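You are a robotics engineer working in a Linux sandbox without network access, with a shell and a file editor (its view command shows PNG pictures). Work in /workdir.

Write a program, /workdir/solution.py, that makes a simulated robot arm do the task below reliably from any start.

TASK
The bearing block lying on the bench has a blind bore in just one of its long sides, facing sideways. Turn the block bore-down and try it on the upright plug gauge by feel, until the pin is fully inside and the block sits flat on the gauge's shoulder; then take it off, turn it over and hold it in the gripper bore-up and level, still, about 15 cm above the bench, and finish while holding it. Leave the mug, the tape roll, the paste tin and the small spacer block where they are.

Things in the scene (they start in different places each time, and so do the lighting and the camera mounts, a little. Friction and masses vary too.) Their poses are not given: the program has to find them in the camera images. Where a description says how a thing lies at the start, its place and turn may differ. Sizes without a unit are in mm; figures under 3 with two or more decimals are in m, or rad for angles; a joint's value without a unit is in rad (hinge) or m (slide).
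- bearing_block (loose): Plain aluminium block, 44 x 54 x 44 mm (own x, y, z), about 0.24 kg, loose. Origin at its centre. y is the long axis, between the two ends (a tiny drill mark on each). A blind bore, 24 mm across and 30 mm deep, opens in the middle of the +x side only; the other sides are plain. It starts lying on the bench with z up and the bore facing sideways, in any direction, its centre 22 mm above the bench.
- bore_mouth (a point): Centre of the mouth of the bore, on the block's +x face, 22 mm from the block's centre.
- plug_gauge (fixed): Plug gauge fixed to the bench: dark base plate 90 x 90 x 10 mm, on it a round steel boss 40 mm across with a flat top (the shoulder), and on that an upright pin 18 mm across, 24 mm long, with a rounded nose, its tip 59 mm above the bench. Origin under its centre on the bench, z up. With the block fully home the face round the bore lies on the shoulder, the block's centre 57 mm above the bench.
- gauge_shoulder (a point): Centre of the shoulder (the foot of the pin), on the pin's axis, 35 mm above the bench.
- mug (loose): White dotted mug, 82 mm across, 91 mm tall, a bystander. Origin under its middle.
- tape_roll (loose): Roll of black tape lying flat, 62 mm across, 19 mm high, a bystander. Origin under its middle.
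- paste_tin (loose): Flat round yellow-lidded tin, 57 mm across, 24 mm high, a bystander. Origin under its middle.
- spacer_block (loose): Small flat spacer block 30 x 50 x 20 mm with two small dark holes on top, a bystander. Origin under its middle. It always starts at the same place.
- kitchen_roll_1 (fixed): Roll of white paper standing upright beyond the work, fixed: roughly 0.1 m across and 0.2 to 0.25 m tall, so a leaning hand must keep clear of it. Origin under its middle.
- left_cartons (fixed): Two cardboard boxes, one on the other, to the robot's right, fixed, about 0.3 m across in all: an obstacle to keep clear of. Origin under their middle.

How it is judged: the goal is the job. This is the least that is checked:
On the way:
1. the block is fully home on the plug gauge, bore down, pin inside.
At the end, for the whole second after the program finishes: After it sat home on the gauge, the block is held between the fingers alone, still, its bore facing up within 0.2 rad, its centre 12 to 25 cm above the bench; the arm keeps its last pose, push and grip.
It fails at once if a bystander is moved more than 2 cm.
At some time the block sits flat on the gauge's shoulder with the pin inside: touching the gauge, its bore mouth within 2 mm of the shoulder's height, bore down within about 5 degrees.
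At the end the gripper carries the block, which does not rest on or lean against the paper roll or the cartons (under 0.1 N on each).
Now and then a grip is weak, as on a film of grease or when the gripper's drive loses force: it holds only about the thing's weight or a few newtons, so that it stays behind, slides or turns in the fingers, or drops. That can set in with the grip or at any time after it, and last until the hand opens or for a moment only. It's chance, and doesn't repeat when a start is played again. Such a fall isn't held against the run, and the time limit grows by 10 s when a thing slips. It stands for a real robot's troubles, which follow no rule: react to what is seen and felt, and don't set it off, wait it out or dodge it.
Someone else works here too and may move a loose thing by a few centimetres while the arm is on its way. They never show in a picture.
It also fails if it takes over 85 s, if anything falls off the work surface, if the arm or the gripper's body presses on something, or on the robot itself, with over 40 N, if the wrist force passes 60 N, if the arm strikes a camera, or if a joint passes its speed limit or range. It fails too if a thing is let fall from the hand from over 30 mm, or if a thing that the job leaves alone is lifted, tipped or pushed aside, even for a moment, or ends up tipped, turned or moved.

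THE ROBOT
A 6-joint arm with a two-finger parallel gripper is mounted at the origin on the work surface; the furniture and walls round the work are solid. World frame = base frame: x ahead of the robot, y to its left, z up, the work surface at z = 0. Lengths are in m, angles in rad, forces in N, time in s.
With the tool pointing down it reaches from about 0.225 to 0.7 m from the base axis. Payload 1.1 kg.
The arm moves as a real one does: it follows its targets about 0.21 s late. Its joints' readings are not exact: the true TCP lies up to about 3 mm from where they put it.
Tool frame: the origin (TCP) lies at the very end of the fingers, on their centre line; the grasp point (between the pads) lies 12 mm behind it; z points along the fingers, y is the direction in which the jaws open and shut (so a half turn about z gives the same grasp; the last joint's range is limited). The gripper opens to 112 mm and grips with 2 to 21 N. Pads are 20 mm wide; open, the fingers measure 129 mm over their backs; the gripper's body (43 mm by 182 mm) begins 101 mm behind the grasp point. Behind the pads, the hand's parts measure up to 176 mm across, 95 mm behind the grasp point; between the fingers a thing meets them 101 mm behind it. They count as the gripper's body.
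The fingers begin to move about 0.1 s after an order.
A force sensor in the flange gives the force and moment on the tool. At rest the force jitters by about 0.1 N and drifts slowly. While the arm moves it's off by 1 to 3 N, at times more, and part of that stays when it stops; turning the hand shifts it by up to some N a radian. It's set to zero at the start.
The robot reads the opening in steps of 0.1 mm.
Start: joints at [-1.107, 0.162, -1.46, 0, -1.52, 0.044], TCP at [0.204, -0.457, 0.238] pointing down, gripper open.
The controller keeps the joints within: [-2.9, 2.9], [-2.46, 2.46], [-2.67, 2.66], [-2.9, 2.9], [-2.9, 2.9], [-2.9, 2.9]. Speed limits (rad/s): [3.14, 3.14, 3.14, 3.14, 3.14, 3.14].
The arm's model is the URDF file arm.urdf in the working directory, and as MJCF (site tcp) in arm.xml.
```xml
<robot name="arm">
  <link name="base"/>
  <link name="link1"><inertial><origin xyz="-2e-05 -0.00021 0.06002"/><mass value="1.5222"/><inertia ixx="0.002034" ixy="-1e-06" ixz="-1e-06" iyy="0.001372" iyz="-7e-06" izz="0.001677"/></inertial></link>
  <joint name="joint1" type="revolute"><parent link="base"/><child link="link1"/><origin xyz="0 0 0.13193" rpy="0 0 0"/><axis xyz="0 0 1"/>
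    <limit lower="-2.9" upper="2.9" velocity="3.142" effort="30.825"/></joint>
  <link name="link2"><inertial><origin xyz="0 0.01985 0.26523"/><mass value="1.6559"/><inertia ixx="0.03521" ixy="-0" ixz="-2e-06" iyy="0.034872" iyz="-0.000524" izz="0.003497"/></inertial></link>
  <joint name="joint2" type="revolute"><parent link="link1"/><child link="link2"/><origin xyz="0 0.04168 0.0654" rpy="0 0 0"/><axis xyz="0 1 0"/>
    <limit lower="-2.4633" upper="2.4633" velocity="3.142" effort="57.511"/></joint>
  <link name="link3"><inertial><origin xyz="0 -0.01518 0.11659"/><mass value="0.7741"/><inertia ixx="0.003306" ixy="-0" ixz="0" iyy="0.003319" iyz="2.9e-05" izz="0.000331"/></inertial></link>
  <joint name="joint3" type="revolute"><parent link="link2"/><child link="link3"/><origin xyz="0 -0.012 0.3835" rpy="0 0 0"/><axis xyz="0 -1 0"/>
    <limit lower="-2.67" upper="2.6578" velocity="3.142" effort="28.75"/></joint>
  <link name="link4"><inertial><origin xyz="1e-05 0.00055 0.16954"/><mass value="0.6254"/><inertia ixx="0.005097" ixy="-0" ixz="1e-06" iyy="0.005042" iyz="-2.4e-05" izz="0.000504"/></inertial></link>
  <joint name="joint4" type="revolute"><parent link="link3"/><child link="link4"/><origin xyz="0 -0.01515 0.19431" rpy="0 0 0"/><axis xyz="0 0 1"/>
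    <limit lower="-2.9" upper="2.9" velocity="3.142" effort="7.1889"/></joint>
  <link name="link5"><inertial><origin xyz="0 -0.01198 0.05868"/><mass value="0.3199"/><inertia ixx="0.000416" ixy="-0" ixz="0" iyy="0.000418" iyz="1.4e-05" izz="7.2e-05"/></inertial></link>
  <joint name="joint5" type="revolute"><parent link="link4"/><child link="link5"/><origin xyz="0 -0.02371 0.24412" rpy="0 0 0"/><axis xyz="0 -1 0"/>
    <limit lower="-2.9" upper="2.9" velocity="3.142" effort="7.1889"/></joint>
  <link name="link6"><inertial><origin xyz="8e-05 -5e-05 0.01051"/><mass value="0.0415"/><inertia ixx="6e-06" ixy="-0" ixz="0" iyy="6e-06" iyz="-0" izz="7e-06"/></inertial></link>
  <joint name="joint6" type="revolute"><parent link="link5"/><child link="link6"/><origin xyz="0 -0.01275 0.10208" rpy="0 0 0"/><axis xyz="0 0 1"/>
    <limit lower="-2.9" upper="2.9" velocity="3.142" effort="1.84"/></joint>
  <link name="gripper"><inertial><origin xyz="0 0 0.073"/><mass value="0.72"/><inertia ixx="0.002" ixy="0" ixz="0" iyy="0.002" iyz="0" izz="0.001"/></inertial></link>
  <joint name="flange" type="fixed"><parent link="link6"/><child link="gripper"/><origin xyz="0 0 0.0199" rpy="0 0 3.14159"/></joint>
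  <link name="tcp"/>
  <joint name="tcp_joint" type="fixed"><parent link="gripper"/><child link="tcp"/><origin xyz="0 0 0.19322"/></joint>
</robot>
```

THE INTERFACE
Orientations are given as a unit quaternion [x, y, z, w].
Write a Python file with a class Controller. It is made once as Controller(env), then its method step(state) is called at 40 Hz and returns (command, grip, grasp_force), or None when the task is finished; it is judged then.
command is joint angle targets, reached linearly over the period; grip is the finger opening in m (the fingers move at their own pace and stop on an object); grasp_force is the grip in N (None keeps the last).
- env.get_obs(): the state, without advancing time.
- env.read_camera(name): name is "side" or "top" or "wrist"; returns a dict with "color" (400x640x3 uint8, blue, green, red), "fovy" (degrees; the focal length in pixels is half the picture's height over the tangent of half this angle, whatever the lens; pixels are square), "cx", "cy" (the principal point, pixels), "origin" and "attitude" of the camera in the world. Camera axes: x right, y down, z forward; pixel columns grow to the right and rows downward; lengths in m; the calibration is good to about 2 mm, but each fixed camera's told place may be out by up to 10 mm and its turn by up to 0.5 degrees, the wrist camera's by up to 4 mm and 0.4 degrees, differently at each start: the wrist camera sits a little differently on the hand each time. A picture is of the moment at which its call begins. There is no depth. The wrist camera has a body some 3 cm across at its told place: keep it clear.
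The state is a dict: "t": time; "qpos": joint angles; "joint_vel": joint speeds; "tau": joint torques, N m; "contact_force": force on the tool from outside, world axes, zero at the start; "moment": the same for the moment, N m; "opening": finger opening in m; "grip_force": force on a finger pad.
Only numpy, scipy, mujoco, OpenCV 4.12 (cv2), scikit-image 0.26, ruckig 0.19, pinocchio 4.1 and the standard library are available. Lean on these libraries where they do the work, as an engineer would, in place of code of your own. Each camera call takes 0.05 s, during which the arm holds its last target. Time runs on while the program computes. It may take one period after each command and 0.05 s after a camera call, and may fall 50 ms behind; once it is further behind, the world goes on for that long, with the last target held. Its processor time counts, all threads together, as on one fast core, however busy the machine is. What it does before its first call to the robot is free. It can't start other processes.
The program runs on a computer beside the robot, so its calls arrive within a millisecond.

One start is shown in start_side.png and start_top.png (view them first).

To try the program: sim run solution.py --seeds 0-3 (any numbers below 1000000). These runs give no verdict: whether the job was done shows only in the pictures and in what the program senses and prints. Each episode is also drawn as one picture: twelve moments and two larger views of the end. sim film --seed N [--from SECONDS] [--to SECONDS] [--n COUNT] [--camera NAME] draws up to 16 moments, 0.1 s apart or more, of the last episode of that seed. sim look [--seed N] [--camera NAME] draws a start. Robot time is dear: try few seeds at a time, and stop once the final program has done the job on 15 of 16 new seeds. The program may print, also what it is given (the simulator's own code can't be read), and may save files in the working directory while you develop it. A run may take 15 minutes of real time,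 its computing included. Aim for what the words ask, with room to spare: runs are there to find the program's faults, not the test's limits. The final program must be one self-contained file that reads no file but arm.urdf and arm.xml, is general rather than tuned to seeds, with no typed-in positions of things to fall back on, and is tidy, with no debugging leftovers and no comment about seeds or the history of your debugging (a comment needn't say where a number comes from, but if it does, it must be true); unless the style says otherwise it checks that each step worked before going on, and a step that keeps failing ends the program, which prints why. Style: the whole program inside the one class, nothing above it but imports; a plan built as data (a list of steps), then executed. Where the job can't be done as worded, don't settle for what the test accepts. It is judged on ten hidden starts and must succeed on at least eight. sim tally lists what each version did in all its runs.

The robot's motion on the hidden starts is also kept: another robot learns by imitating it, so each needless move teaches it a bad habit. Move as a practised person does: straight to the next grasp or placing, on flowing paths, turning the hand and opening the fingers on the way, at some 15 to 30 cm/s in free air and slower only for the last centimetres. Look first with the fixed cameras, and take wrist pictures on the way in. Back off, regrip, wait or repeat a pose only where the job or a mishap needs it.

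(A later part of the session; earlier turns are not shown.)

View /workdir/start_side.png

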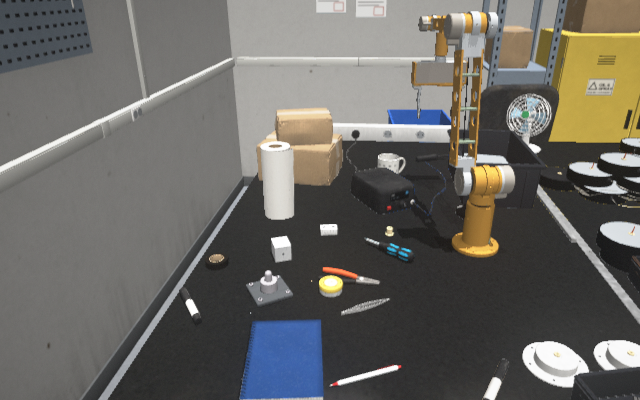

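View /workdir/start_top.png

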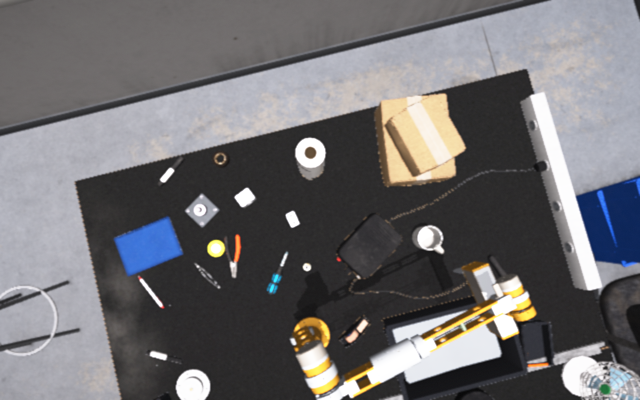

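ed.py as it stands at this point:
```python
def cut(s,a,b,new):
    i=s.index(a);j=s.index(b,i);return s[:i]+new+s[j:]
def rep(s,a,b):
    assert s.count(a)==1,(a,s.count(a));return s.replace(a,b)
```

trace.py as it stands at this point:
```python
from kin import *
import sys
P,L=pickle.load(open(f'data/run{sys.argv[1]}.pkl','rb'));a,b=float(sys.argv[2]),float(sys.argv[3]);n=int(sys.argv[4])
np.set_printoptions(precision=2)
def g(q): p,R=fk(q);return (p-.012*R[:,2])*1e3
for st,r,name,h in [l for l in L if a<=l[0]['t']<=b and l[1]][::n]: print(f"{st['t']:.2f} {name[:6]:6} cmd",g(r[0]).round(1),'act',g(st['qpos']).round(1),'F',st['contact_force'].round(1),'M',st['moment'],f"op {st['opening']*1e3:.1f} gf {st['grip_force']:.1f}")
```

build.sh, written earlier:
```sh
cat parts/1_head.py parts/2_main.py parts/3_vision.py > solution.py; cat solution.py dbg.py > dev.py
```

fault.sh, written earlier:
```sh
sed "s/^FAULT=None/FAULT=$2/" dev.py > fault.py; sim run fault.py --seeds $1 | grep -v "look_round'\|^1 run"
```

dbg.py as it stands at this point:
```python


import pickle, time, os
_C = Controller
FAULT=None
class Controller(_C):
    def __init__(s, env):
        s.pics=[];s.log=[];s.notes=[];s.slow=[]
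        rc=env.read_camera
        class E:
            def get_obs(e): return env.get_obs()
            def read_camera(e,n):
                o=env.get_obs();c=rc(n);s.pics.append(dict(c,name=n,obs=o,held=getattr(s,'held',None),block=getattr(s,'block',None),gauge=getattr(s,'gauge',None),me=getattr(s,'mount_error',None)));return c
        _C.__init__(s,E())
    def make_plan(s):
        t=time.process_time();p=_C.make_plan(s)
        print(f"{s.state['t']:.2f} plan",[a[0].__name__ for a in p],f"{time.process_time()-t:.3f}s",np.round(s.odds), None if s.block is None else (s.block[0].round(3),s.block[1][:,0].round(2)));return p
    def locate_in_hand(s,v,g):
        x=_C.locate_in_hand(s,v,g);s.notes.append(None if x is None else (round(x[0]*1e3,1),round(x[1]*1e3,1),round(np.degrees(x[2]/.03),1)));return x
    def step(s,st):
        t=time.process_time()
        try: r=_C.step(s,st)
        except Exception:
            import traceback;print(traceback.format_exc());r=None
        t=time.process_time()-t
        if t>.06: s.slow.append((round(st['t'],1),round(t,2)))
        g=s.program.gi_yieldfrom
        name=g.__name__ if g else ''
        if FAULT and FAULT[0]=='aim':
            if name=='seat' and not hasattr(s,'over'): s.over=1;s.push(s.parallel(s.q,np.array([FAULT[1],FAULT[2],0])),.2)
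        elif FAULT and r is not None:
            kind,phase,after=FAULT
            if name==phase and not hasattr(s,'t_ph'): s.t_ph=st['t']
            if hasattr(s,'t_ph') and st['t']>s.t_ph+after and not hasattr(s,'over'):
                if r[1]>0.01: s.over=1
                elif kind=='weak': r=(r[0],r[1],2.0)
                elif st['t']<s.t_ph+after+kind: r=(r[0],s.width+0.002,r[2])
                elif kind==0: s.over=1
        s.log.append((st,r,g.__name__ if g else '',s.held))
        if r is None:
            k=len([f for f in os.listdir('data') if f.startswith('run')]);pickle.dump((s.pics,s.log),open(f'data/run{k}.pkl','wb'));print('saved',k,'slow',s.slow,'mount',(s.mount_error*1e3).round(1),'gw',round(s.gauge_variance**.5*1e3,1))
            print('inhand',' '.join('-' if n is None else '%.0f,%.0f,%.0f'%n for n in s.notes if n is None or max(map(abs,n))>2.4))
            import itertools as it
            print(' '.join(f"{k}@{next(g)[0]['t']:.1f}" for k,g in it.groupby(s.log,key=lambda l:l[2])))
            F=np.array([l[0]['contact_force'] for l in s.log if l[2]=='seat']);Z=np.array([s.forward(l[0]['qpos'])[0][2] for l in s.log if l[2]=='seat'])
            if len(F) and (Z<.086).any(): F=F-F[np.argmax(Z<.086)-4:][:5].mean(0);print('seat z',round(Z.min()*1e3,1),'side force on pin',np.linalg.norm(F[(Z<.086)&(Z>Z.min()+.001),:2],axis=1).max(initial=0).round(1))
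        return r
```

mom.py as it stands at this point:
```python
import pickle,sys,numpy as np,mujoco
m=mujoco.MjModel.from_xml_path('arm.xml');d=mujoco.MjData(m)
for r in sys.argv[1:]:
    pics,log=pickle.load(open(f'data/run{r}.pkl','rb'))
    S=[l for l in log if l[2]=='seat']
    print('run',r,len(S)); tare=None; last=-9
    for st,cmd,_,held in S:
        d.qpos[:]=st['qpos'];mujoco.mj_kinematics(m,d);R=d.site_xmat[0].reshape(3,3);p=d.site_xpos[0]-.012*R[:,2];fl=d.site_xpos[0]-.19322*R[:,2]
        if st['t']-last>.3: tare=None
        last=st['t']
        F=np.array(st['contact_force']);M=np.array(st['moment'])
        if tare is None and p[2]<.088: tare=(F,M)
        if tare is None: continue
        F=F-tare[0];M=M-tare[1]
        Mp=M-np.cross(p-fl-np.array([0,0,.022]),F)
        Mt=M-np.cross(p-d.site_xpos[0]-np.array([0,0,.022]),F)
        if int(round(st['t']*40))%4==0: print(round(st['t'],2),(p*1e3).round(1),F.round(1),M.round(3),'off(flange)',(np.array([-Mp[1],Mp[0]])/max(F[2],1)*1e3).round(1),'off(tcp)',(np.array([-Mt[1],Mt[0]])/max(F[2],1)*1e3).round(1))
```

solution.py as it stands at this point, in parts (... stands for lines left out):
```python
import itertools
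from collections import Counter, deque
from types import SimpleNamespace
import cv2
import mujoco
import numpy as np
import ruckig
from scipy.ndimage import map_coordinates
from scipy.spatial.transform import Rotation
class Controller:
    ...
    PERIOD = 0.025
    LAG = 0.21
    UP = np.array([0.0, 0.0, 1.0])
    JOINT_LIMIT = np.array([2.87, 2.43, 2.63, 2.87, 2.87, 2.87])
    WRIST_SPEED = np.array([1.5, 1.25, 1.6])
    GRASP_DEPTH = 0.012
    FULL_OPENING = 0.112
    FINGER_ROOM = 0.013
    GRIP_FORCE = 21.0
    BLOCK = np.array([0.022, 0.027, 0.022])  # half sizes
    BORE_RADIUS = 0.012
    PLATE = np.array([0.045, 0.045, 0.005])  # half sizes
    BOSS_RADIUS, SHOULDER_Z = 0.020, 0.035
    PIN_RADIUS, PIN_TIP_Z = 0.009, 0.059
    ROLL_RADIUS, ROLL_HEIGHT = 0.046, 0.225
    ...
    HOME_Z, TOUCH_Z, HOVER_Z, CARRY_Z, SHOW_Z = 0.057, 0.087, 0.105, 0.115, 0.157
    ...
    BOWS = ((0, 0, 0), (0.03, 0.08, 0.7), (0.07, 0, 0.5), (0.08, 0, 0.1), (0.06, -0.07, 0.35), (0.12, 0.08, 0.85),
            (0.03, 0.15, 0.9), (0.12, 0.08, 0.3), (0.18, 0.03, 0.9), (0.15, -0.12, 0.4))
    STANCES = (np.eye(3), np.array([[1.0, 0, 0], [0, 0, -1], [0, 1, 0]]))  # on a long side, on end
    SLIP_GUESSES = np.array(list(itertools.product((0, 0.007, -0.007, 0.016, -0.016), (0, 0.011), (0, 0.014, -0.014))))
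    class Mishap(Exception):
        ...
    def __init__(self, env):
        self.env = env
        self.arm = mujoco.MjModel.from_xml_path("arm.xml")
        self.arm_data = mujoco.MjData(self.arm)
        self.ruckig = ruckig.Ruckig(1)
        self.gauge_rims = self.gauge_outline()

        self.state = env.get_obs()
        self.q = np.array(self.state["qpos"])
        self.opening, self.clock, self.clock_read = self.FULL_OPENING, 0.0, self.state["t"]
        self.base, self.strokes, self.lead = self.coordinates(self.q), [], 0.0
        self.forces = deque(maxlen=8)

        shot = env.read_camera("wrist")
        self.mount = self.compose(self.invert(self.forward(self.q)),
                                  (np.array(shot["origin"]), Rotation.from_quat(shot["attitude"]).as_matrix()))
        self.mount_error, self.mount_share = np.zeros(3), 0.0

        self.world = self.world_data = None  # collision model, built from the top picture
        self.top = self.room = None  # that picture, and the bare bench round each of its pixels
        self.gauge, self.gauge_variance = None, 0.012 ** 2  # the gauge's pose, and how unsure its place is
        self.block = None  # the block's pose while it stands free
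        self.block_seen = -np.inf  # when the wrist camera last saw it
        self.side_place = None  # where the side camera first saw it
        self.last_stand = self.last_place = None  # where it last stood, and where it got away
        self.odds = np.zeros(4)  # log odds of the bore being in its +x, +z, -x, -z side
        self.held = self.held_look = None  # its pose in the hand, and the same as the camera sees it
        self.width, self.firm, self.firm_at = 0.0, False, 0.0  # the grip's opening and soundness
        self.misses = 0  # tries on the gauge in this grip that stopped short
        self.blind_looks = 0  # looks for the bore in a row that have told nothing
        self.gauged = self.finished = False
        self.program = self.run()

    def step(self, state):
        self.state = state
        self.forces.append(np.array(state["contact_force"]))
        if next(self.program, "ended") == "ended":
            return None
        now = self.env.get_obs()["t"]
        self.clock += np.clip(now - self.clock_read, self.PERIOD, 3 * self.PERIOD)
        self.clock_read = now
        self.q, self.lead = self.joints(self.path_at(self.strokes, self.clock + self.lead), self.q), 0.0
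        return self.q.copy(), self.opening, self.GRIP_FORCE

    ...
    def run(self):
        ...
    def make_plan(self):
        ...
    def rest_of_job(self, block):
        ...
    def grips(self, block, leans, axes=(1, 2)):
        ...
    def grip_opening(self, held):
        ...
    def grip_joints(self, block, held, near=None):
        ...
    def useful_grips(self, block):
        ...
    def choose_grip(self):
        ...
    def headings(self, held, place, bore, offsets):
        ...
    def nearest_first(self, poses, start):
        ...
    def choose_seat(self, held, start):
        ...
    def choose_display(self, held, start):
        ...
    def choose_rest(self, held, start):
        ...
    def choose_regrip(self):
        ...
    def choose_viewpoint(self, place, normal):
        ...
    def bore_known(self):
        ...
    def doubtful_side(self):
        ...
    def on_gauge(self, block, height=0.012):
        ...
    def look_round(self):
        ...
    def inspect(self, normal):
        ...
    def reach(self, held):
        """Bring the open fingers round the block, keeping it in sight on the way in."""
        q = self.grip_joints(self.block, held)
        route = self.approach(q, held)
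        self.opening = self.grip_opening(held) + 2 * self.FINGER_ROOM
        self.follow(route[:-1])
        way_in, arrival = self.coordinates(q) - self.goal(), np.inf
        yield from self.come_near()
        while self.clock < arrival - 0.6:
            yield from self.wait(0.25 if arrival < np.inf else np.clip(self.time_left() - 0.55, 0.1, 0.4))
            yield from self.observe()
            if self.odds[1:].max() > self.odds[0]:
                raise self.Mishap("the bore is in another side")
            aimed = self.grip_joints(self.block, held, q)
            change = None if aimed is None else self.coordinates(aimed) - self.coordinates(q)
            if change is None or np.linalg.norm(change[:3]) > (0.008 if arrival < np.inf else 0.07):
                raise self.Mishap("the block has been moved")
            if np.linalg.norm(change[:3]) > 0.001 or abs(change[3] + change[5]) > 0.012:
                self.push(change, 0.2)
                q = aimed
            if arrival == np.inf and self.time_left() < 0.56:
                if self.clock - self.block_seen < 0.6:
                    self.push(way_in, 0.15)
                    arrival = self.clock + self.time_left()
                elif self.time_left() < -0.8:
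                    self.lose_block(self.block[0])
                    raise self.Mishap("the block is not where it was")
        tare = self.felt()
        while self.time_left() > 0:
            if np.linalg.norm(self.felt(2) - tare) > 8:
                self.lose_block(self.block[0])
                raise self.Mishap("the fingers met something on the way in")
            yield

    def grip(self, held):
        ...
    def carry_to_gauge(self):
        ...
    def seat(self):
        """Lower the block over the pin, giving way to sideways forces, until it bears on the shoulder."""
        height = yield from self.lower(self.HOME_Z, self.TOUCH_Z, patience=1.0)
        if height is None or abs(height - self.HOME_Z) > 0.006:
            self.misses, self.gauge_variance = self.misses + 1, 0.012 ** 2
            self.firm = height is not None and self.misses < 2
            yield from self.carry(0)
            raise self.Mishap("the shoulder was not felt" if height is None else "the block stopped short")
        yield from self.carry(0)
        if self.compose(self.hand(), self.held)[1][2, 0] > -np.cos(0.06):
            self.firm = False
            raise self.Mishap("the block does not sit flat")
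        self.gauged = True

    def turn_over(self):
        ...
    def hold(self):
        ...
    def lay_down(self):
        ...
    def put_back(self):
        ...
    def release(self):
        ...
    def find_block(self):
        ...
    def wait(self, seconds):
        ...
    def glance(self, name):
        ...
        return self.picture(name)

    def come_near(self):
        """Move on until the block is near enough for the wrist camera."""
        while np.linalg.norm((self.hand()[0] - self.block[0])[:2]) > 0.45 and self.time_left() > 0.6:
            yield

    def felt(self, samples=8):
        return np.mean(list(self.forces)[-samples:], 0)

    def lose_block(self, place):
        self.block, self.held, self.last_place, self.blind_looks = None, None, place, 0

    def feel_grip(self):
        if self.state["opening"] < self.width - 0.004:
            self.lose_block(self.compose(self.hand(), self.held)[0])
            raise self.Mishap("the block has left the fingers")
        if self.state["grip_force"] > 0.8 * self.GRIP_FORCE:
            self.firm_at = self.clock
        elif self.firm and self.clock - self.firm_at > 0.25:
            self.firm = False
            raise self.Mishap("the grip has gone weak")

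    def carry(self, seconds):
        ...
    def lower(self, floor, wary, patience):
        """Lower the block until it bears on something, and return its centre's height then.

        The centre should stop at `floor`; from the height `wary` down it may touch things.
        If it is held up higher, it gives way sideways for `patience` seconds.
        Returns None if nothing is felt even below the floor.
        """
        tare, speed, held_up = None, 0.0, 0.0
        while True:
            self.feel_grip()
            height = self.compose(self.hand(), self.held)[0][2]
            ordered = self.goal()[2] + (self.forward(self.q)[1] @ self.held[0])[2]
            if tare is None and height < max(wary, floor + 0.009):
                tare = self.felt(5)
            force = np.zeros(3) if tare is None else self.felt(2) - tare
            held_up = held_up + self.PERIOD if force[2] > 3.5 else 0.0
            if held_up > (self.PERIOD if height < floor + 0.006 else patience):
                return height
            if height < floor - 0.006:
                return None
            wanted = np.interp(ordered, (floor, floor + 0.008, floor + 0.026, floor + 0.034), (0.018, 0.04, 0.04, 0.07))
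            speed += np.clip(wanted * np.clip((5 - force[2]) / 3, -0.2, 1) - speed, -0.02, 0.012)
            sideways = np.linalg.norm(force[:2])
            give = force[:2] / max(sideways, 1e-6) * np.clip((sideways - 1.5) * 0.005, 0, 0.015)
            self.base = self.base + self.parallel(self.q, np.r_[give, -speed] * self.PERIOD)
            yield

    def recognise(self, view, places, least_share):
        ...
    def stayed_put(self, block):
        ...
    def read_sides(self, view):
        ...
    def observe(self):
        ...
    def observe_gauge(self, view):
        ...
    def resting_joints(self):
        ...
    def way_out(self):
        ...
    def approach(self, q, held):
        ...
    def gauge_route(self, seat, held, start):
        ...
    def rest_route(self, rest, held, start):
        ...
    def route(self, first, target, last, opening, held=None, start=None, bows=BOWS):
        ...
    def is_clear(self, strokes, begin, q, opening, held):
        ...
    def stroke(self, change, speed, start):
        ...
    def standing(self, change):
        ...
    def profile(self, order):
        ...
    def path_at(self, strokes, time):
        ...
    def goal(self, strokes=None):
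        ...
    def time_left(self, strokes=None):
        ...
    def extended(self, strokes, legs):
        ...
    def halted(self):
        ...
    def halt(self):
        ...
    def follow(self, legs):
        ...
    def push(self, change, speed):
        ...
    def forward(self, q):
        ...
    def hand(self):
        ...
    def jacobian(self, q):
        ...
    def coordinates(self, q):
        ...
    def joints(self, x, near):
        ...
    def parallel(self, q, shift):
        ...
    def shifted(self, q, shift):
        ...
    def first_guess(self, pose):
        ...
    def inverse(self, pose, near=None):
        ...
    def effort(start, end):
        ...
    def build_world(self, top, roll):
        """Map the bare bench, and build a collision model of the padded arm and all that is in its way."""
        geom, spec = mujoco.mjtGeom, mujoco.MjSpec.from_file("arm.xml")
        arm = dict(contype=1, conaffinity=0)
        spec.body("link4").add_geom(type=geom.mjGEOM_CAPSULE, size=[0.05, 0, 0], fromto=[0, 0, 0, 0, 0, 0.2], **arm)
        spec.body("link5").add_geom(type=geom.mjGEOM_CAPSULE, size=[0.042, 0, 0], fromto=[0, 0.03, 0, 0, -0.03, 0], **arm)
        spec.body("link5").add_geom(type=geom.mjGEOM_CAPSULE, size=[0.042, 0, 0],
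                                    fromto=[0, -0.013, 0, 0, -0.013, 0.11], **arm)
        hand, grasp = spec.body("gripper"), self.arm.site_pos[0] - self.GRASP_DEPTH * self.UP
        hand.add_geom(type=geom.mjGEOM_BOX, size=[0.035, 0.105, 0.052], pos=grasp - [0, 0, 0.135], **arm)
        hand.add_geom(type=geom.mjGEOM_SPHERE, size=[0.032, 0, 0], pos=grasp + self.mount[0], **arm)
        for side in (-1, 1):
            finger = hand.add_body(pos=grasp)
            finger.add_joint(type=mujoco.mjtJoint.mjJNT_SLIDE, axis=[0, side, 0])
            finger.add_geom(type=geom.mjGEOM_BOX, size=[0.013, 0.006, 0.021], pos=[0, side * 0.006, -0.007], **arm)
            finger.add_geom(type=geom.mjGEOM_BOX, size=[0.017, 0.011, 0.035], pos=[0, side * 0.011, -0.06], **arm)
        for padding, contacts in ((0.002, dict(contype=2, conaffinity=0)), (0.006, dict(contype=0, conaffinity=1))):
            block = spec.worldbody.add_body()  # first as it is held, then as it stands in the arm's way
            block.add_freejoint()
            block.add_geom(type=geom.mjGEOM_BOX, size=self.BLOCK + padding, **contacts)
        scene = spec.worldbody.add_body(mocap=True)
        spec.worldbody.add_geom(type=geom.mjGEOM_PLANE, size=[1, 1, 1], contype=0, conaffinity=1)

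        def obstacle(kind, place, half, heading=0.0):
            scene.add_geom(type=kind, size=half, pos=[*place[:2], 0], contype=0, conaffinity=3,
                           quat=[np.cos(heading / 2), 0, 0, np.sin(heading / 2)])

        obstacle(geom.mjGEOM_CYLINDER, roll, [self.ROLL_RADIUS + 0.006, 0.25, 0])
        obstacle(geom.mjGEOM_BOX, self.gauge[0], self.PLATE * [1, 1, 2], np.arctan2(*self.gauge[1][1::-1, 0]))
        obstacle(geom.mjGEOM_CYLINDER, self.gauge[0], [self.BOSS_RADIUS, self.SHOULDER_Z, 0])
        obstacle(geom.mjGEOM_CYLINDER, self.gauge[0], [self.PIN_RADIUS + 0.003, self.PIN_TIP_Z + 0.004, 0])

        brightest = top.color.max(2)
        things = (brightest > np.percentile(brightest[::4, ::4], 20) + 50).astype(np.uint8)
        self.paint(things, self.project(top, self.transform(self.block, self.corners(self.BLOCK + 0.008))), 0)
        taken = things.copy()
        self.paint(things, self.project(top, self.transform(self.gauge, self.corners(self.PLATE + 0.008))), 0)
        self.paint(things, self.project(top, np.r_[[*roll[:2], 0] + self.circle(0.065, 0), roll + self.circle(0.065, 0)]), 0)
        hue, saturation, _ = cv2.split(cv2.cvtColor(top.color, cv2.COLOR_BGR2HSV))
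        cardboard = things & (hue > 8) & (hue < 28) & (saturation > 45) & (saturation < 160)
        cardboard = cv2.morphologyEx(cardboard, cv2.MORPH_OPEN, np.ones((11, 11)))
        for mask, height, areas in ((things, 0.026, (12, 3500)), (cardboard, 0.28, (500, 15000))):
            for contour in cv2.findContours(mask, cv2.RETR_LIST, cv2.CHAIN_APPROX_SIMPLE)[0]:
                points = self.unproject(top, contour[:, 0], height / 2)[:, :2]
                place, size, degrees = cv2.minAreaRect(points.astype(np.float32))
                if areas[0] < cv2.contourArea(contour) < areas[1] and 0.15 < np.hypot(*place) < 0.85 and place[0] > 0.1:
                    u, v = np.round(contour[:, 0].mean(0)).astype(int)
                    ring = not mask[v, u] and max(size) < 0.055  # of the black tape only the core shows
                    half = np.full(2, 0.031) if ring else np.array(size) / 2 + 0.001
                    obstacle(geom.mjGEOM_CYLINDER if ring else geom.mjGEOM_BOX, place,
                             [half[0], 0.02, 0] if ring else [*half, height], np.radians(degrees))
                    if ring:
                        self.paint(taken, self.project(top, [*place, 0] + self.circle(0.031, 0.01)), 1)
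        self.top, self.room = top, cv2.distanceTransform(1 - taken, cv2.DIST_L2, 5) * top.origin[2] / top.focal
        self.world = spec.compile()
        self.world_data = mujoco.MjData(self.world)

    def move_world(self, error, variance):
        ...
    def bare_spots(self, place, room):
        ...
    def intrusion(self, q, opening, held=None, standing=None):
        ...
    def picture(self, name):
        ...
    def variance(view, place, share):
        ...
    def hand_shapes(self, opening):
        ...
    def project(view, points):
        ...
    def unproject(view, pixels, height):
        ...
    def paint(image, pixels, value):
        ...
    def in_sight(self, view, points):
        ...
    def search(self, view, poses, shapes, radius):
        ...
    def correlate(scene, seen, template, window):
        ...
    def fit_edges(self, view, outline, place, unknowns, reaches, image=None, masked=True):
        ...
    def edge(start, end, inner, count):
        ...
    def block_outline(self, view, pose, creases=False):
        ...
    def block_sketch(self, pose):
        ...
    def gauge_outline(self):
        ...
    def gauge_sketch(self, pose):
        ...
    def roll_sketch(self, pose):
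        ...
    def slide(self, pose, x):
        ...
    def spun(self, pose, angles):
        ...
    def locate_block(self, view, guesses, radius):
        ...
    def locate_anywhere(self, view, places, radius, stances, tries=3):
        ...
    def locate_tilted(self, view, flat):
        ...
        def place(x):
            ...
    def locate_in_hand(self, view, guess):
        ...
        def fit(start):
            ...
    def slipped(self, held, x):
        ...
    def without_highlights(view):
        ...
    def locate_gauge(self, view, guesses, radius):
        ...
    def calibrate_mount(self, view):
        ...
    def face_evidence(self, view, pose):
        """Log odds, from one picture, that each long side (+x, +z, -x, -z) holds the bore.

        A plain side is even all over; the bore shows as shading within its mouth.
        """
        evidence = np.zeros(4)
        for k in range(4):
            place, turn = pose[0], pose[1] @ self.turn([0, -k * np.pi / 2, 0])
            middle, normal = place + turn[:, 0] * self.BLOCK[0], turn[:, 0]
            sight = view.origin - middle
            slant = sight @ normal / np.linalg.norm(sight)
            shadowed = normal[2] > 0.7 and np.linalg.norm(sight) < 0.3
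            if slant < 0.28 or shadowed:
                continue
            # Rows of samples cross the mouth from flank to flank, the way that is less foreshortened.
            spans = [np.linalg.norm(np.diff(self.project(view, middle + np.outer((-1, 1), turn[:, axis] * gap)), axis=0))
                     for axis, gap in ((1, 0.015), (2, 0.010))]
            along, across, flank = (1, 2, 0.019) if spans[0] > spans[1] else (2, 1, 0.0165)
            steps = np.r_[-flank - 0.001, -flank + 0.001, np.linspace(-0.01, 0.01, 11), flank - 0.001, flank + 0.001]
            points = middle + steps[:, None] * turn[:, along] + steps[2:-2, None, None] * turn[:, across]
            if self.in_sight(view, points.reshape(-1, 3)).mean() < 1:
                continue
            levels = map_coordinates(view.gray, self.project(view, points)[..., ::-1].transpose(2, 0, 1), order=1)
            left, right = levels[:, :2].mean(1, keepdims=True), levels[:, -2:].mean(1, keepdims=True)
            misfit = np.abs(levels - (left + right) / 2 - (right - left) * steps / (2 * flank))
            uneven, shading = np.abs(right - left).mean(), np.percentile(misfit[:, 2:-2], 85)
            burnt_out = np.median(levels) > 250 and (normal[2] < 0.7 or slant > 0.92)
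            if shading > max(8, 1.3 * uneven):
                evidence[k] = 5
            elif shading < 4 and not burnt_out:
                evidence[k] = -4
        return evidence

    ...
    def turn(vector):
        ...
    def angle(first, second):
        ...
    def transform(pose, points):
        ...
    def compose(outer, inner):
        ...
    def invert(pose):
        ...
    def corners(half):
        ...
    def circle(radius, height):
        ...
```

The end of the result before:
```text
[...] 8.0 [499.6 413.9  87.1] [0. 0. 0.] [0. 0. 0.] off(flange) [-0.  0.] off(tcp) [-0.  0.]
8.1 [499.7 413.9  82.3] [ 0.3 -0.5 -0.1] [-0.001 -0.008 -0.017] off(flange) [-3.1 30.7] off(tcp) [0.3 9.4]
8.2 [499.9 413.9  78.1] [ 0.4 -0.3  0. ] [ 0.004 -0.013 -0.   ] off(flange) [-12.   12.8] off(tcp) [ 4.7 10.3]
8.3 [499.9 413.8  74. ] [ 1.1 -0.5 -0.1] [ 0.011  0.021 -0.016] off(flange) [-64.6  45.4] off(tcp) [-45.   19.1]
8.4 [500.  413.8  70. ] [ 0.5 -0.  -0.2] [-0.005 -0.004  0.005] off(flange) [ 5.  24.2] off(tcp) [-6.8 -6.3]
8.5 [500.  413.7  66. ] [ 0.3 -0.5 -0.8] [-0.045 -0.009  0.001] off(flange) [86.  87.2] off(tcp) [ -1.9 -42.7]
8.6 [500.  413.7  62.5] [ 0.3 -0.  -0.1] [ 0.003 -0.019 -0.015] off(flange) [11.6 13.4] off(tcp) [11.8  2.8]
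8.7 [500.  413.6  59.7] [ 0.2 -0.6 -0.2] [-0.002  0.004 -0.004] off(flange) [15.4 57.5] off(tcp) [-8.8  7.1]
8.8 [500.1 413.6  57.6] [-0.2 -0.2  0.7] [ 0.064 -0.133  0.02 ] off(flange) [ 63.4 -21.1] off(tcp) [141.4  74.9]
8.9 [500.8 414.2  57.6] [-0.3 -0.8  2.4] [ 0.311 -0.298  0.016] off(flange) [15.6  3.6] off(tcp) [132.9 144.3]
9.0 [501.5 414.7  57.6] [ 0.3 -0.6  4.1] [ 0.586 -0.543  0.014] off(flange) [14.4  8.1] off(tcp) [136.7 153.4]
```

```bash
cd /workdir && cat > e.py <<'E'
from ed import *
import glob
files={f:open(f).read() for f in glob.glob('parts/*.py')}
def R(a,b):
    hit=[f for f in files if a in files[f]]
    assert len(hit)==1 and files[hit[0]].count(a)==1,(a,hit)
    files[hit[0]]=files[hit[0]].replace(a,b)
R("self.forces = deque(maxlen=8)","self.wrenches = deque(maxlen=8)")
R('self.forces.append(np.array(state["contact_force"]))','self.wrenches.append(np.r_[state["contact_force"], state["moment"]])')
R('''    def felt(self, samples=8):
        return np.mean(list(self.forces)[-samples:], 0)
''','''    def felt(self, samples=8):
        """The mean of the latest force and moment readings."""
        return np.mean(list(self.wrenches)[-samples:], 0)

    def feel_pin(self, wrench):
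        """Correct the gauge's place by the point at which the pin's nose bears on the block."""
        place, turn = self.compose(self.hand(), self.held)
        mouth, sensor = place + self.BLOCK[0] * turn[:, 0], self.arm_data.body("link6").xpos
        moment = wrench[3:] - np.cross(mouth - sensor, wrench[:3])
        offset = np.clip(np.cross(self.UP, moment) / wrench[2], -0.025, 0.025)
        self.move_world(mouth + 0.85 * offset - self.gauge[0], 0.001 ** 2)
''')
R("if np.linalg.norm(self.felt(2) - tare) > 8:","if np.linalg.norm((self.felt(2) - tare)[:3]) > 8:")
R('''        height = yield from self.lower(self.HOME_Z, self.TOUCH_Z, patience=1.0)
''','''        height, wrench = yield from self.lower(self.HOME_Z, self.TOUCH_Z, patience=1.0)
''')
R('''            self.firm = height is not None and self.misses < 2
''','''            self.firm = height is not None and self.misses < 3
            if height is not None and abs(height - self.BLOCK[0] - self.PIN_TIP_Z) < 0.006:
                self.feel_pin(wrench)
''')
R('''"""Lower the block until it bears on something, and return its centre's height then.''','''"""Lower the block until it bears on something; return its centre's height and the wrench then.''')
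R("Returns None if nothing is felt even below the floor.","Both are None if nothing is felt even below the floor.")
R("force = np.zeros(3) if tare is None else self.felt(2) - tare","force = np.zeros(3) if tare is None else (self.felt(2) - tare)[:3]")
R('''                return height
            if height < floor - 0.006:
                return None
''','''                return height, self.felt() - tare
            if height < floor - 0.006:
                return None, None
''')
for f,s in files.items(): open(f,'w').write(s)
s=open('dbg.py').read()
s=s.replace("        elif FAULT and r is not None:","""        elif FAULT and FAULT[0]=='gauge':
            if name=='carry_to_gauge' and not hasattr(s,'over'): s.over=1;print('gauge was',s.gauge[0].round(4));s.gauge=(s.gauge[0]+[FAULT[1],FAULT[2],0],s.gauge[1]);s.gauge_variance=1e-10
            if r is None: print('gauge is',s.gauge[0].round(4))
        elif FAULT and r is not None:""")
open('dbg.py','w').write(s)
E
python e.py && sh build.sh && sh fault.sh 26 "('gauge',-0.009,0.007)"; awk 'length>120{print FILENAME":"FNR": "length}' solution.py; sed -n 1078,1135p solution.py; sed -n '1305,$p' solution.py
```

```text
seed 26: ran (16.65 s, 0.05 s of it while the program computed)
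  peaks (forces smoothed over 0.04 s; joint_speed as a share of its limit): {'wrist_N': 9.01, 'joint_speed': 0.55}
  printed:
    0.23 plan ['reach', 'grip', 'carry_to_gauge', 'seat', 'turn_over', 'hold'] 0.014s [    0. -1004.    -4. -1000.] (array([0.408, 0.22 , 0.022]), array([ 0.99, -0.1 ,  0.  ]))
    gauge was [0.5163 0.4327 0.    ]
    9.2 s, seat: the block stopped short
    9.28 plan ['carry_to_gauge', 'seat', 'turn_over', 'hold'] 0.000s [    0. -1004.   -16. -1000.] None
    15.3 s: the block went home on the gauge and is held bore-up.
    gauge is [0.5097 0.425  0.    ]
    saved 32 slow [(0.1, 0.1)] mount [ 4.1 -0.3  1.1] gw 1.0
    inhand 1,3,-0
    look_round@0.1 reach@0.2 grip@4.4 carry_to_gauge@4.8 seat@7.4 @9.2 carry_to_gauge@9.3 seat@9.9 turn_over@12.0 hold@14.7 @15.3
    seat z 56.3 side force on pin 9.3
seed 26 drawn, picture: /workdir/pics/film_37_26.png
solution.py:895: 122
solution.py:927: 125
solution.py:1289: 121
        return best

    @staticmethod
    def correlate(scene, seen, template, window):
        """Normalised correlation over the seen pixels in the template's window; less seen scores less."""
        count, sum_t, sum_tt, sum_s, sum_ss, sum_st = (
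            cv2.matchTemplate(image, kernel, cv2.TM_CCORR) for image, kernel in
            ((seen, window), (seen, template), (seen, template ** 2),
             (scene, window), (scene ** 2, window), (scene, template)))
        count = np.maximum(count, 1)
        spread = (sum_tt - sum_t ** 2 / count + 0.002 * count) * (sum_ss - sum_s ** 2 / count + 0.2 * count)
        return (sum_st - sum_s * sum_t / count) / np.sqrt(np.maximum(spread, 1e-3)) * (count / window.sum()) ** 0.15

    def fit_edges(self, view, outline, place, unknowns, reaches, image=None, masked=True):
        """Fit the pose `place(x)` so that an outline falls on the picture's edges.

        `outline(pose)` gives rows of (point, direction along the edge, point on its bright
        side) in the thing's frame. Each pass looks for edges within one of `reaches` pixels.
        In a grey image only edges from bright to dark count; in a colour image any edge does.
        Returns x and the share of the outline that lies on an edge.
        """
        image = view.gray if image is None else image
        grey = image.ndim == 2
        x, prior = np.zeros(unknowns), np.diag([2e4] * unknowns + [8.0])
        for reach in reaches:
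            pose = place(x)
            points, along, inner = np.moveaxis(outline(pose), 1, 0)
            pixels, ahead, bright = (self.project(view, self.transform(pose, p))
                                     for p in (points, points + 1e-3 * along, inner))
            normal = (ahead - pixels) @ [[0, 1], [-1, 0]]
            normal /= np.linalg.norm(normal, axis=1, keepdims=True) + 1e-9
            normal *= np.sign(np.sum(normal * (pixels - bright), 1, keepdims=True))
            steps = np.arange(-reach - 1.5, reach + 1.6, 0.5)
            probes = pixels[:, None] + steps[:, None] * normal[:, None]
            profile = cv2.remap(image, probes.astype(np.float32), None, cv2.INTER_LINEAR,
                                borderMode=cv2.BORDER_REPLICATE)
            fall = profile[:, :-4] - profile[:, 4:]
            fall = fall if grey else np.abs(fall).max(2)
            peak = fall[:, 1:-1].argmax(1) + 1
            before, top, after = (fall[np.arange(len(peak)), peak + k] for k in (-1, 0, 1))
            fraction = (after - before) / np.maximum(4 * top - 2 * before - 2 * after, 1e-6)
            offset = steps[peak + 2] + 0.5 * fraction.clip(-1, 1)
            found = (top > 10) & (top >= np.maximum(before, after))
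            if masked:
                found &= self.in_sight(view, self.transform(pose, points))
            moved = [self.project(view, self.transform(place(x + dx), points)) - pixels
                     for dx in 1e-4 * np.eye(unknowns)]
            slope = np.sum(np.array(moved) * normal, 2).T / 1e-4
            slope = np.c_[slope, np.full(len(slope), float(grey))]  # bright things look a little larger
            change = np.zeros(unknowns + 1)
            change[-1] = 0.6
            for scale in (reach, reach / 2, reach / 3, reach / 4):
                weight = found / (1 + ((offset - slope @ change) / scale) ** 2) ** 2
                change = np.linalg.solve(slope.T * weight @ slope + prior,
                                         slope.T * weight @ offset + 0.6 * prior[-1])
            x += change[:-1]
        tolerance = max(1.0, 9e-4 * view.focal / np.linalg.norm(pose[0] - view.origin))
        return x, np.mean(found & (np.abs(offset - slope @ change) < tolerance))
        return evidence

    # ------------------------------------------------------------------ geometry

    @staticmethod
    def turn(vector):
        return cv2.Rodrigues(np.asarray(vector, float))[0]

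    @staticmethod
    def angle(first, second):
        """The angle between two rotations."""
        return np.arccos(np.clip((np.sum(first * second) - 1) / 2, -1, 1))

    @staticmethod
    def transform(pose, points):
        return pose[0] + points @ pose[1].T

    @staticmethod
    def compose(outer, inner):
        return outer[0] + outer[1] @ inner[0], outer[1] @ inner[1]

    @staticmethod
    def invert(pose):
        return -pose[0] @ pose[1], pose[1].T

    @staticmethod
    def corners(half):
        return np.array(list(itertools.product((-1, 1), repeat=3))) * half

    @staticmethod
    def circle(radius, height):
        angles = np.linspace(0, 2 * np.pi, 20, endpoint=False)
        return np.c_[radius * np.cos(angles), radius * np.sin(angles), np.full(20, height)]
```

```bash
cd /workdir && sed -i 's/fl=d.site_xpos\[0\]-.19322/fl=d.site_xpos[0]-.21312/' mom.py && python mom.py 32 | cut -c1-110; python trace.py 32 9.2 12.2 4
```

```text
run 32 154
8.0 [505.8 440.9  85.7] [ 0.1 -0.  -0.3] [0.005 0.009 0.015] off(flange) [19.9 47.9] off(tcp) [-13.1   2.3]
8.1 [507.  439.9  81.2] [0.1 0.1 1.2] [ 0.009 -0.015  0.001] off(flange) [-115.4 -152.7] off(tcp) [18.3 15.2]
8.2 [508.4 440.2  80. ] [-0.6 -0.3  3.9] [ 0.491 -0.409  0.027] off(flange) [-12.4 -27.8] off(tcp) [114.6 135.
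8.3 [509.8 441.2  80. ] [-1.5 -1.6  7.6] [ 0.933 -0.85   0.031] off(flange) [ -3.9 -24.4] off(tcp) [122.7 135.
8.4 [510.2 441.5  80. ] [-1.9 -1.6  8.8] [ 1.175 -1.067  0.062] off(flange) [  6.4 -14.7] off(tcp) [132.9 146.
8.5 [510.3 441.5  80. ] [-1.9 -1.6  9.3] [ 1.183 -1.077  0.058] off(flange) [  0.6 -20.6] off(tcp) [127.8 140.
8.6 [510.3 441.5  80. ] [-1.5 -1.7  9.1] [ 1.13  -1.054  0.014] off(flange) [ -1.3 -23.5] off(tcp) [126.7 137.
8.7 [510.3 441.5  80. ] [-1.6 -1.6  8.6] [ 1.143 -1.041  0.048] off(flange) [  5.4 -14.1] off(tcp) [133.  146.
8.8 [510.3 441.5  80.1] [0.6 0.2 7.3] [ 1.004 -0.959 -0.032] off(flange) [  3.3 -19.6] off(tcp) [137.5 146.5]
8.9 [509.8 441.1  80. ] [1.2 1.  8.1] [ 1.118 -1.042 -0.047] off(flange) [ -2.3 -23.1] off(tcp) [133.6 145.3]
9.0 [509.3 440.7  80. ] [1.5 0.8 7.5] [ 1.053 -0.993 -0.042] off(flange) [ -1.2 -20.2] off(tcp) [136.  147.7]
9.1 [508.8 440.3  80. ] [0.9 0.9 7.7] [ 1.088 -1.032 -0.047] off(flange) [  3.5 -20.1] off(tcp) [138.6 148. ]
10.5 [508.1 425.1  83.8] [ 0.3 -0.1  0.5] [-0.003 -0.013  0.004] off(flange) [-66.8 -80.1] off(tcp) [11.5  4.4
10.6 [508.2 425.9  80.2] [-0.5 -0.6  1.8] [ 0.288 -0.236  0.065] off(flange) [20.6 20.4] off(tcp) [143.5 175.3
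10.7 [509.9 426.9  79.9] [-0.9  0.2  4.5] [ 0.696 -0.565  0.033] off(flange) [11.5 -2. ] off(tcp) [137.8 164.2
10.8 [511.1 427.8  79.5] [-1.1 -0.7  6.7] [ 1.089 -0.888  0.067] off(flange) [16.4 12.2] off(tcp) [144.  174.8
10.9 [512.5 428.3  78.3] [2.2 2.5 5.9] [ 1.089 -0.916 -0.05 ] off(flange) [13.   8.2] off(tcp) [154.8 184.6]
11.0 [512.6 428.2  78. ] [2.4 3.4 6.6] [ 1.227 -1.014 -0.039] off(flange) [11.3  5.3] off(tcp) [152.6 183.4]
11.1 [512.9 428.3  77.8] [2.3 3.2 7.9] [ 1.392 -1.163 -0.012] off(flange) [9.4 2.4] off(tcp) [149.2 177.8]
11.2 [513.3 428.5  77.5] [2.4 3.3 7.5] [ 1.405 -1.155 -0.009] off(flange) [14.9 11.8] off(tcp) [155.5 188.3]
11.3 [514.8 429.4  74.5] [6.  5.7 1.7] [ 0.614 -0.565 -0.198] off(flange) [33.1 37.9] off(tcp) [264.5 297.8]
11.4 [515.  429.4  74.1] [5.2 5.  3.3] [ 0.92  -0.8   -0.165] off(flange) [39.5 47.4] off(tcp) [216.8 255.6]
11.5 [515.3 429.8  71. ] [6.6 6.1 1. ] [ 0.513 -0.475 -0.257] off(flange) [22.2 55. ] off(tcp) [349. 398.]
11.6 [515.3 430.2  67.6] [4.6 4.5 2.3] [ 0.504 -0.457 -0.185] off(flange) [-27.5 -34.3] off(tcp) [167.5 190.9]
11.7 [515.4 430.4  63. ] [4.2 3.8 1.4] [ 0.376 -0.367 -0.157] off(flange) [-19.5 -26.5] off(tcp) [209.5 224.4]
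11.8 [515.5 430.5  58.3] [2.8 2.4 0.3] [ 0.258 -0.251 -0.131] off(flange) [64.8 80.8] off(tcp) [196.9 211.4]
11.9 [515.8 430.8  56.4] [-1.1 -0.4  3.2] [ 0.549 -0.462  0.02 ] off(flange) [39.7 25.7] off(tcp) [160.9 185.8
12.0 [517.4 432.   56.3] [-0.9 -0.8  4. ] [ 0.608 -0.492  0.021] off(flange) [10.8  9. ] off(tcp) [135.9 166.7
9.20        cmd [505.4 438.2  76.2] act [508.4 440.   80. ] F [2.1 3.9 6.9] M [ 0.41 -0.49  0.01] op 54.0 gf 21.0
9.35 carry_ cmd [505.4 438.2  76.7] act [507.9 439.5  80. ] F [2.1 3.3 7.3] M [ 0.42 -0.49  0.  ] op 54.0 gf 21.0
9.45 carry_ cmd [505.4 438.2  80.2] act [507.7 439.4  80. ] F [2.2 3.4 7.3] M [ 0.42 -0.5  -0.01] op 54.0 gf 21.0
9.55 carry_ cmd [505.4 438.2  88.2] act [507.2 438.9  80. ] F [2.4 3.8 6.4] M [ 0.37 -0.47  0.01] op 54.0 gf 21.0
9.65 carry_ cmd [505.6 437.6  98. ] act [506.2 438.   80.1] F [2.6 3.9 5.2] M [ 0.05 -0.14 -0.01] op 54.0 gf 21.0
9.80 carry_ cmd [507.5 431.7 106.3] act [501.9 435.3  82.3] F [ 0.4  2.1 -1.3] M [-0.76  0.6   0.01] op 54.0 gf 21.0
9.95 seat   cmd [509.5 425.7 104.6] act [504.3 433.1  96. ] F [ 0.6  2.2 -0.2] M [-0.63  0.52  0.03] op 54.0 gf 21.0
10.05 seat   cmd [509.7 425.   98.8] act [506.7 429.7 100.7] F [0.3 2.9 0.4] M [-0.61  0.53  0.05] op 54.0 gf 21.0
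10.15 seat   cmd [509.7 425.   91.8] act [508.7 426.3 101. ] F [-0.2  1.8  0.5] M [-0.68  0.56  0.04] op 54.0 gf 21.0
10.25 seat   cmd [509.7 425.   85.5] act [510.7 423.3  98.6] F [ 0.7  2.3 -0.4] M [-0.66  0.52  0.05] op 54.0 gf 21.0
10.35 seat   cmd [509.7 425.   81.1] act [510.4 422.1  91.9] F [ 1.4  1.9 -0.1] M [-0.69  0.54  0.02] op 54.0 gf 21.0
10.45 seat   cmd [509.7 425.   77.1] act [508.5 424.1  86. ] F [0.7 2.6 0.2] M [-0.67  0.52  0.05] op 54.0 gf 21.0
10.55 seat   cmd [509.7 425.   73.1] act [507.7 426.   81.8] F [0.1 3.4 0.2] M [-0.67  0.55  0.17] op 54.0 gf 21.0
10.65 seat   cmd [509.7 425.   69.5] act [509.2 426.3  80.1] F [1.  2.4 3.4] M [-0.24  0.18  0.07] op 54.0 gf 21.0
10.75 seat   cmd [509.7 425.   68.6] act [510.6 427.4  79.7] F [-0.9  1.6  5.3] M [ 0.22 -0.17  0.1 ] op 54.0 gf 21.0
10.85 seat   cmd [509.6 425.   69.4] act [511.5 428.   79. ] F [1.7 3.7 6. ] M [ 0.4  -0.36  0.02] op 54.0 gf 21.0
10.95 seat   cmd [510.1 425.8  70.2] act [512.6 428.3  78.1] F [2.9 5.6 6.1] M [ 0.41 -0.38 -0.  ] op 54.0 gf 21.0
11.05 seat   cmd [510.8 427.   71. ] act [512.7 428.2  78. ] F [2.8 5.8 7.7] M [ 0.67 -0.58  0.04] op 54.0 gf 21.0
11.15 seat   cmd [511.4 428.1  71.8] act [513.1 428.4  77.7] F [2.9 5.6 7.9] M [ 0.7  -0.6   0.03] op 54.0 gf 21.0
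11.25 seat   cmd [512.2 429.3  72.6] act [513.7 428.6  76.8] F [5.7 7.9 4.7] M [ 0.43 -0.42 -0.07] op 54.0 gf 21.0
11.35 seat   cmd [513.2 430.4  70.4] act [514.9 429.4  74.1] F [6.9 8.4 2.5] M [ 0.08 -0.15 -0.13] op 54.0 gf 21.0
11.45 seat   cmd [514.2 431.5  68.5] act [515.1 429.6  73.5] F [5.4 6.8 4. ] M [ 0.09 -0.12 -0.09] op 54.0 gf 21.0
11.55 seat   cmd [515.3 432.6  65.2] act [515.3 430.1  69.6] F [6.5 7.7 2.3] M [-0.15  0.04 -0.13] op 54.0 gf 21.0
11.65 seat   cmd [516.3 433.7  61.9] act [515.4 430.3  65.3] F [5.4 6.4 2.1] M [-0.25  0.15 -0.09] op 54.0 gf 21.0
11.75 seat   cmd [517.3 434.8  59. ] act [515.4 430.5  60.6] F [4.4 5.4 1.2] M [-0.37  0.27 -0.08] op 54.0 gf 21.0
11.85 seat   cmd [518.  435.5  56.9] act [515.5 430.6  56.5] F [ 1.1  2.3 -0. ] M [-0.34  0.25 -0.04] op 54.0 gf 21.0
11.95 seat   cmd [518.  435.5  55.7] act [516.6 431.4  56.3] F [0.4 1.5 3.5] M [-0.1   0.06  0.06] op 54.0 gf 21.0
12.10 turn_o cmd [518.  435.5  55.8] act [518.6 432.9  56.3] F [-0.   1.9  4.2] M [-0.02  0.03  0.09] op 54.0 gf 21.0
12.20 turn_o cmd [518.  435.5  58.1] act [519.2 433.5  56.3] F [0.1 2.5 3.8] M [-0.03  0.07  0.11] op 54.0 gf 21.0
```

```bash
cd /workdir && cat > e.py <<'E'
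import glob
files={f:open(f).read() for f in glob.glob('parts/*.py')}
def R(a,b):
    hit=[f for f in files if a in files[f]]
    assert len(hit)==1 and files[hit[0]].count(a)==1,(a,hit)
    files[hit[0]]=files[hit[0]].replace(a,b)
R('self.arm_data.body("link6").xpos','self.arm_data.body("link6").xipos')
R("mouth + 0.85 * offset","mouth + 0.8 * offset")
R('''        spec.body("link4").add_geom(type=geom.mjGEOM_CAPSULE, size=[0.05, 0, 0], fromto=[0, 0, 0, 0, 0, 0.2], **arm)
        spec.body("link5").add_geom(type=geom.mjGEOM_CAPSULE, size=[0.042, 0, 0], fromto=[0, 0.03, 0, 0, -0.03, 0], **arm)
        spec.body("link5").add_geom(type=geom.mjGEOM_CAPSULE, size=[0.042, 0, 0],
                                    fromto=[0, -0.013, 0, 0, -0.013, 0.11], **arm)
''','''        for link, radius, ends in (("link4", 0.05, [0, 0, 0, 0, 0, 0.2]),
                                   ("link5", 0.042, [0, 0.03, 0, 0, -0.03, 0]),
                                   ("link5", 0.042, [0, -0.013, 0, 0, -0.013, 0.11])):
            spec.body(link).add_geom(type=geom.mjGEOM_CAPSULE, size=[radius, 0, 0], fromto=ends, **arm)
''')
R('''        self.paint(things, self.project(top, np.r_[[*roll[:2], 0] + self.circle(0.065, 0), roll + self.circle(0.065, 0)]), 0)
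''','''        round_roll = [*roll[:2], 0] + np.r_[self.circle(0.065, 0), self.circle(0.065, roll[2])]
        self.paint(things, self.project(top, round_roll), 0)
''')
R('''            spans = [np.linalg.norm(np.diff(self.project(view, middle + np.outer((-1, 1), turn[:, axis] * gap)), axis=0))
                     for axis, gap in ((1, 0.015), (2, 0.010))]
''','''            spans = [np.linalg.norm(self.project(view, middle + half) - self.project(view, middle - half))
                     for half in (0.015 * turn[:, 1], 0.010 * turn[:, 2])]
''')
for f,s in files.items(): open(f,'w').write(s)
E
python e.py && sh build.sh; awk 'length>120{print FILENAME":"FNR": "length}' solution.py
python - <<'E'
import re,ast
s=open('/workdir/solution.py').read();ast.parse(s)
for n in set(re.findall(r'def (\w+)',s))|set(re.findall(r'^    ([A-Z_, ]+) =',s,re.M)and sum([x.split(', ') for x in re.findall(r'^    ([A-Z_, ]+) =',s,re.M)],[]))|set(re.findall(r'self\.(\w+)',s)):
    if len(re.findall(r'\b'+n+r'\b',s))<2: print('unused',n)
E
python -m pyflakes solution.py 2>&1 | head; sim run solution.py --seeds 100-103
```

```text
unused BORE_RADIUS
unused __init__
seed 100: ran (13.97 s, 0.07 s of it while the program computed)
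  peaks (forces smoothed over 0.04 s; joint_speed as a share of its limit): {'wrist_N': 9.15, 'joint_speed': 0.55}
  printed:
    12.6 s: the block went home on the gauge and is held bore-up.
seed 101: ran (14.11 s, 0.06 s of it while the program computed)
  peaks (forces smoothed over 0.04 s; joint_speed as a share of its limit): {'wrist_N': 9.66, 'joint_speed': 0.54}
  printed:
    12.8 s: the block went home on the gauge and is held bore-up.
seed 102: ran (14.06 s, 0.06 s of it while the program computed)
  peaks (forces smoothed over 0.04 s; joint_speed as a share of its limit): {'wrist_N': 6.63, 'joint_speed': 0.54}; upsets: ['bearing_block was moved 26 mm at 2.6 s']
  printed:
    12.7 s: the block went home on the gauge and is held bore-up.
seed 103: ran (14.39 s, 0.07 s of it while the program computed)
  peaks (forces smoothed over 0.04 s; joint_speed as a share of its limit): {'wrist_N': 7.91, 'joint_speed': 0.56}; upsets: ['bearing_block was moved 18 mm at 2.6 s']
  printed:
    13.0 s: the block went home on the gauge and is held bore-up.
seed 100 drawn, picture: /workdir/pics/film_41_100.png
seed 101 drawn, picture: /workdir/pics/film_41_101.png
seed 102 drawn, picture: /workdir/pics/film_41_102.png
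seed 103 drawn, picture: /workdir/pics/film_41_103.png
4 run
```

View /workdir/pics/film_41_102.png

```bash
cd /workdir && sed -i '/BORE_RADIUS = /d' parts/1_head.py && sh build.sh && grep -c BORE_RADIUS solution.py; python -c "
import cv2;print(cv2.imread('pics/film_41_100.png').shape)"
```

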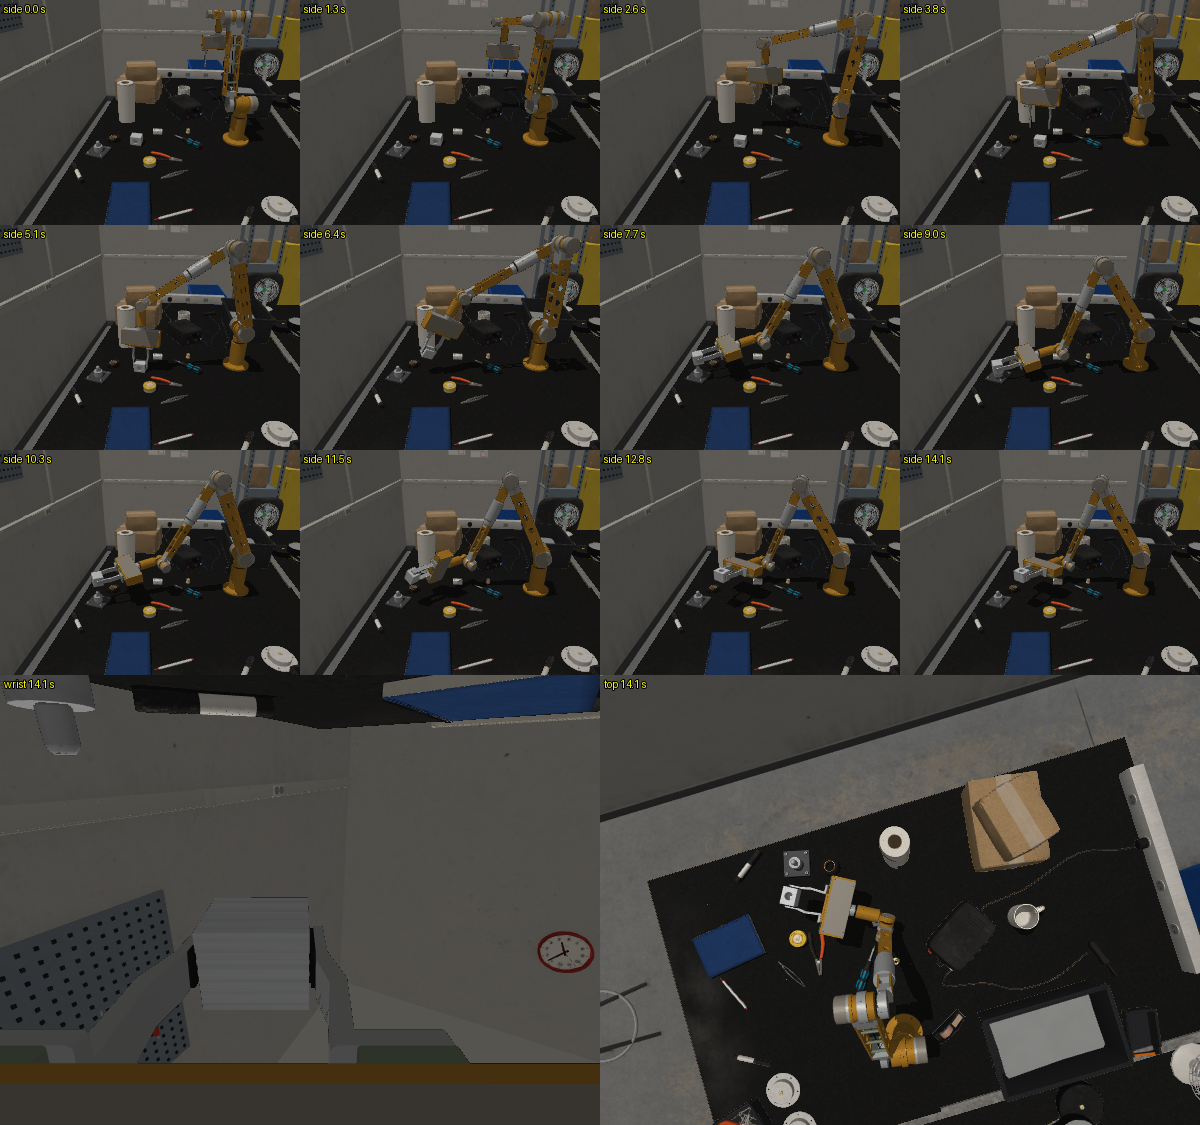

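```text
0
(1125, 1200, 3)
```

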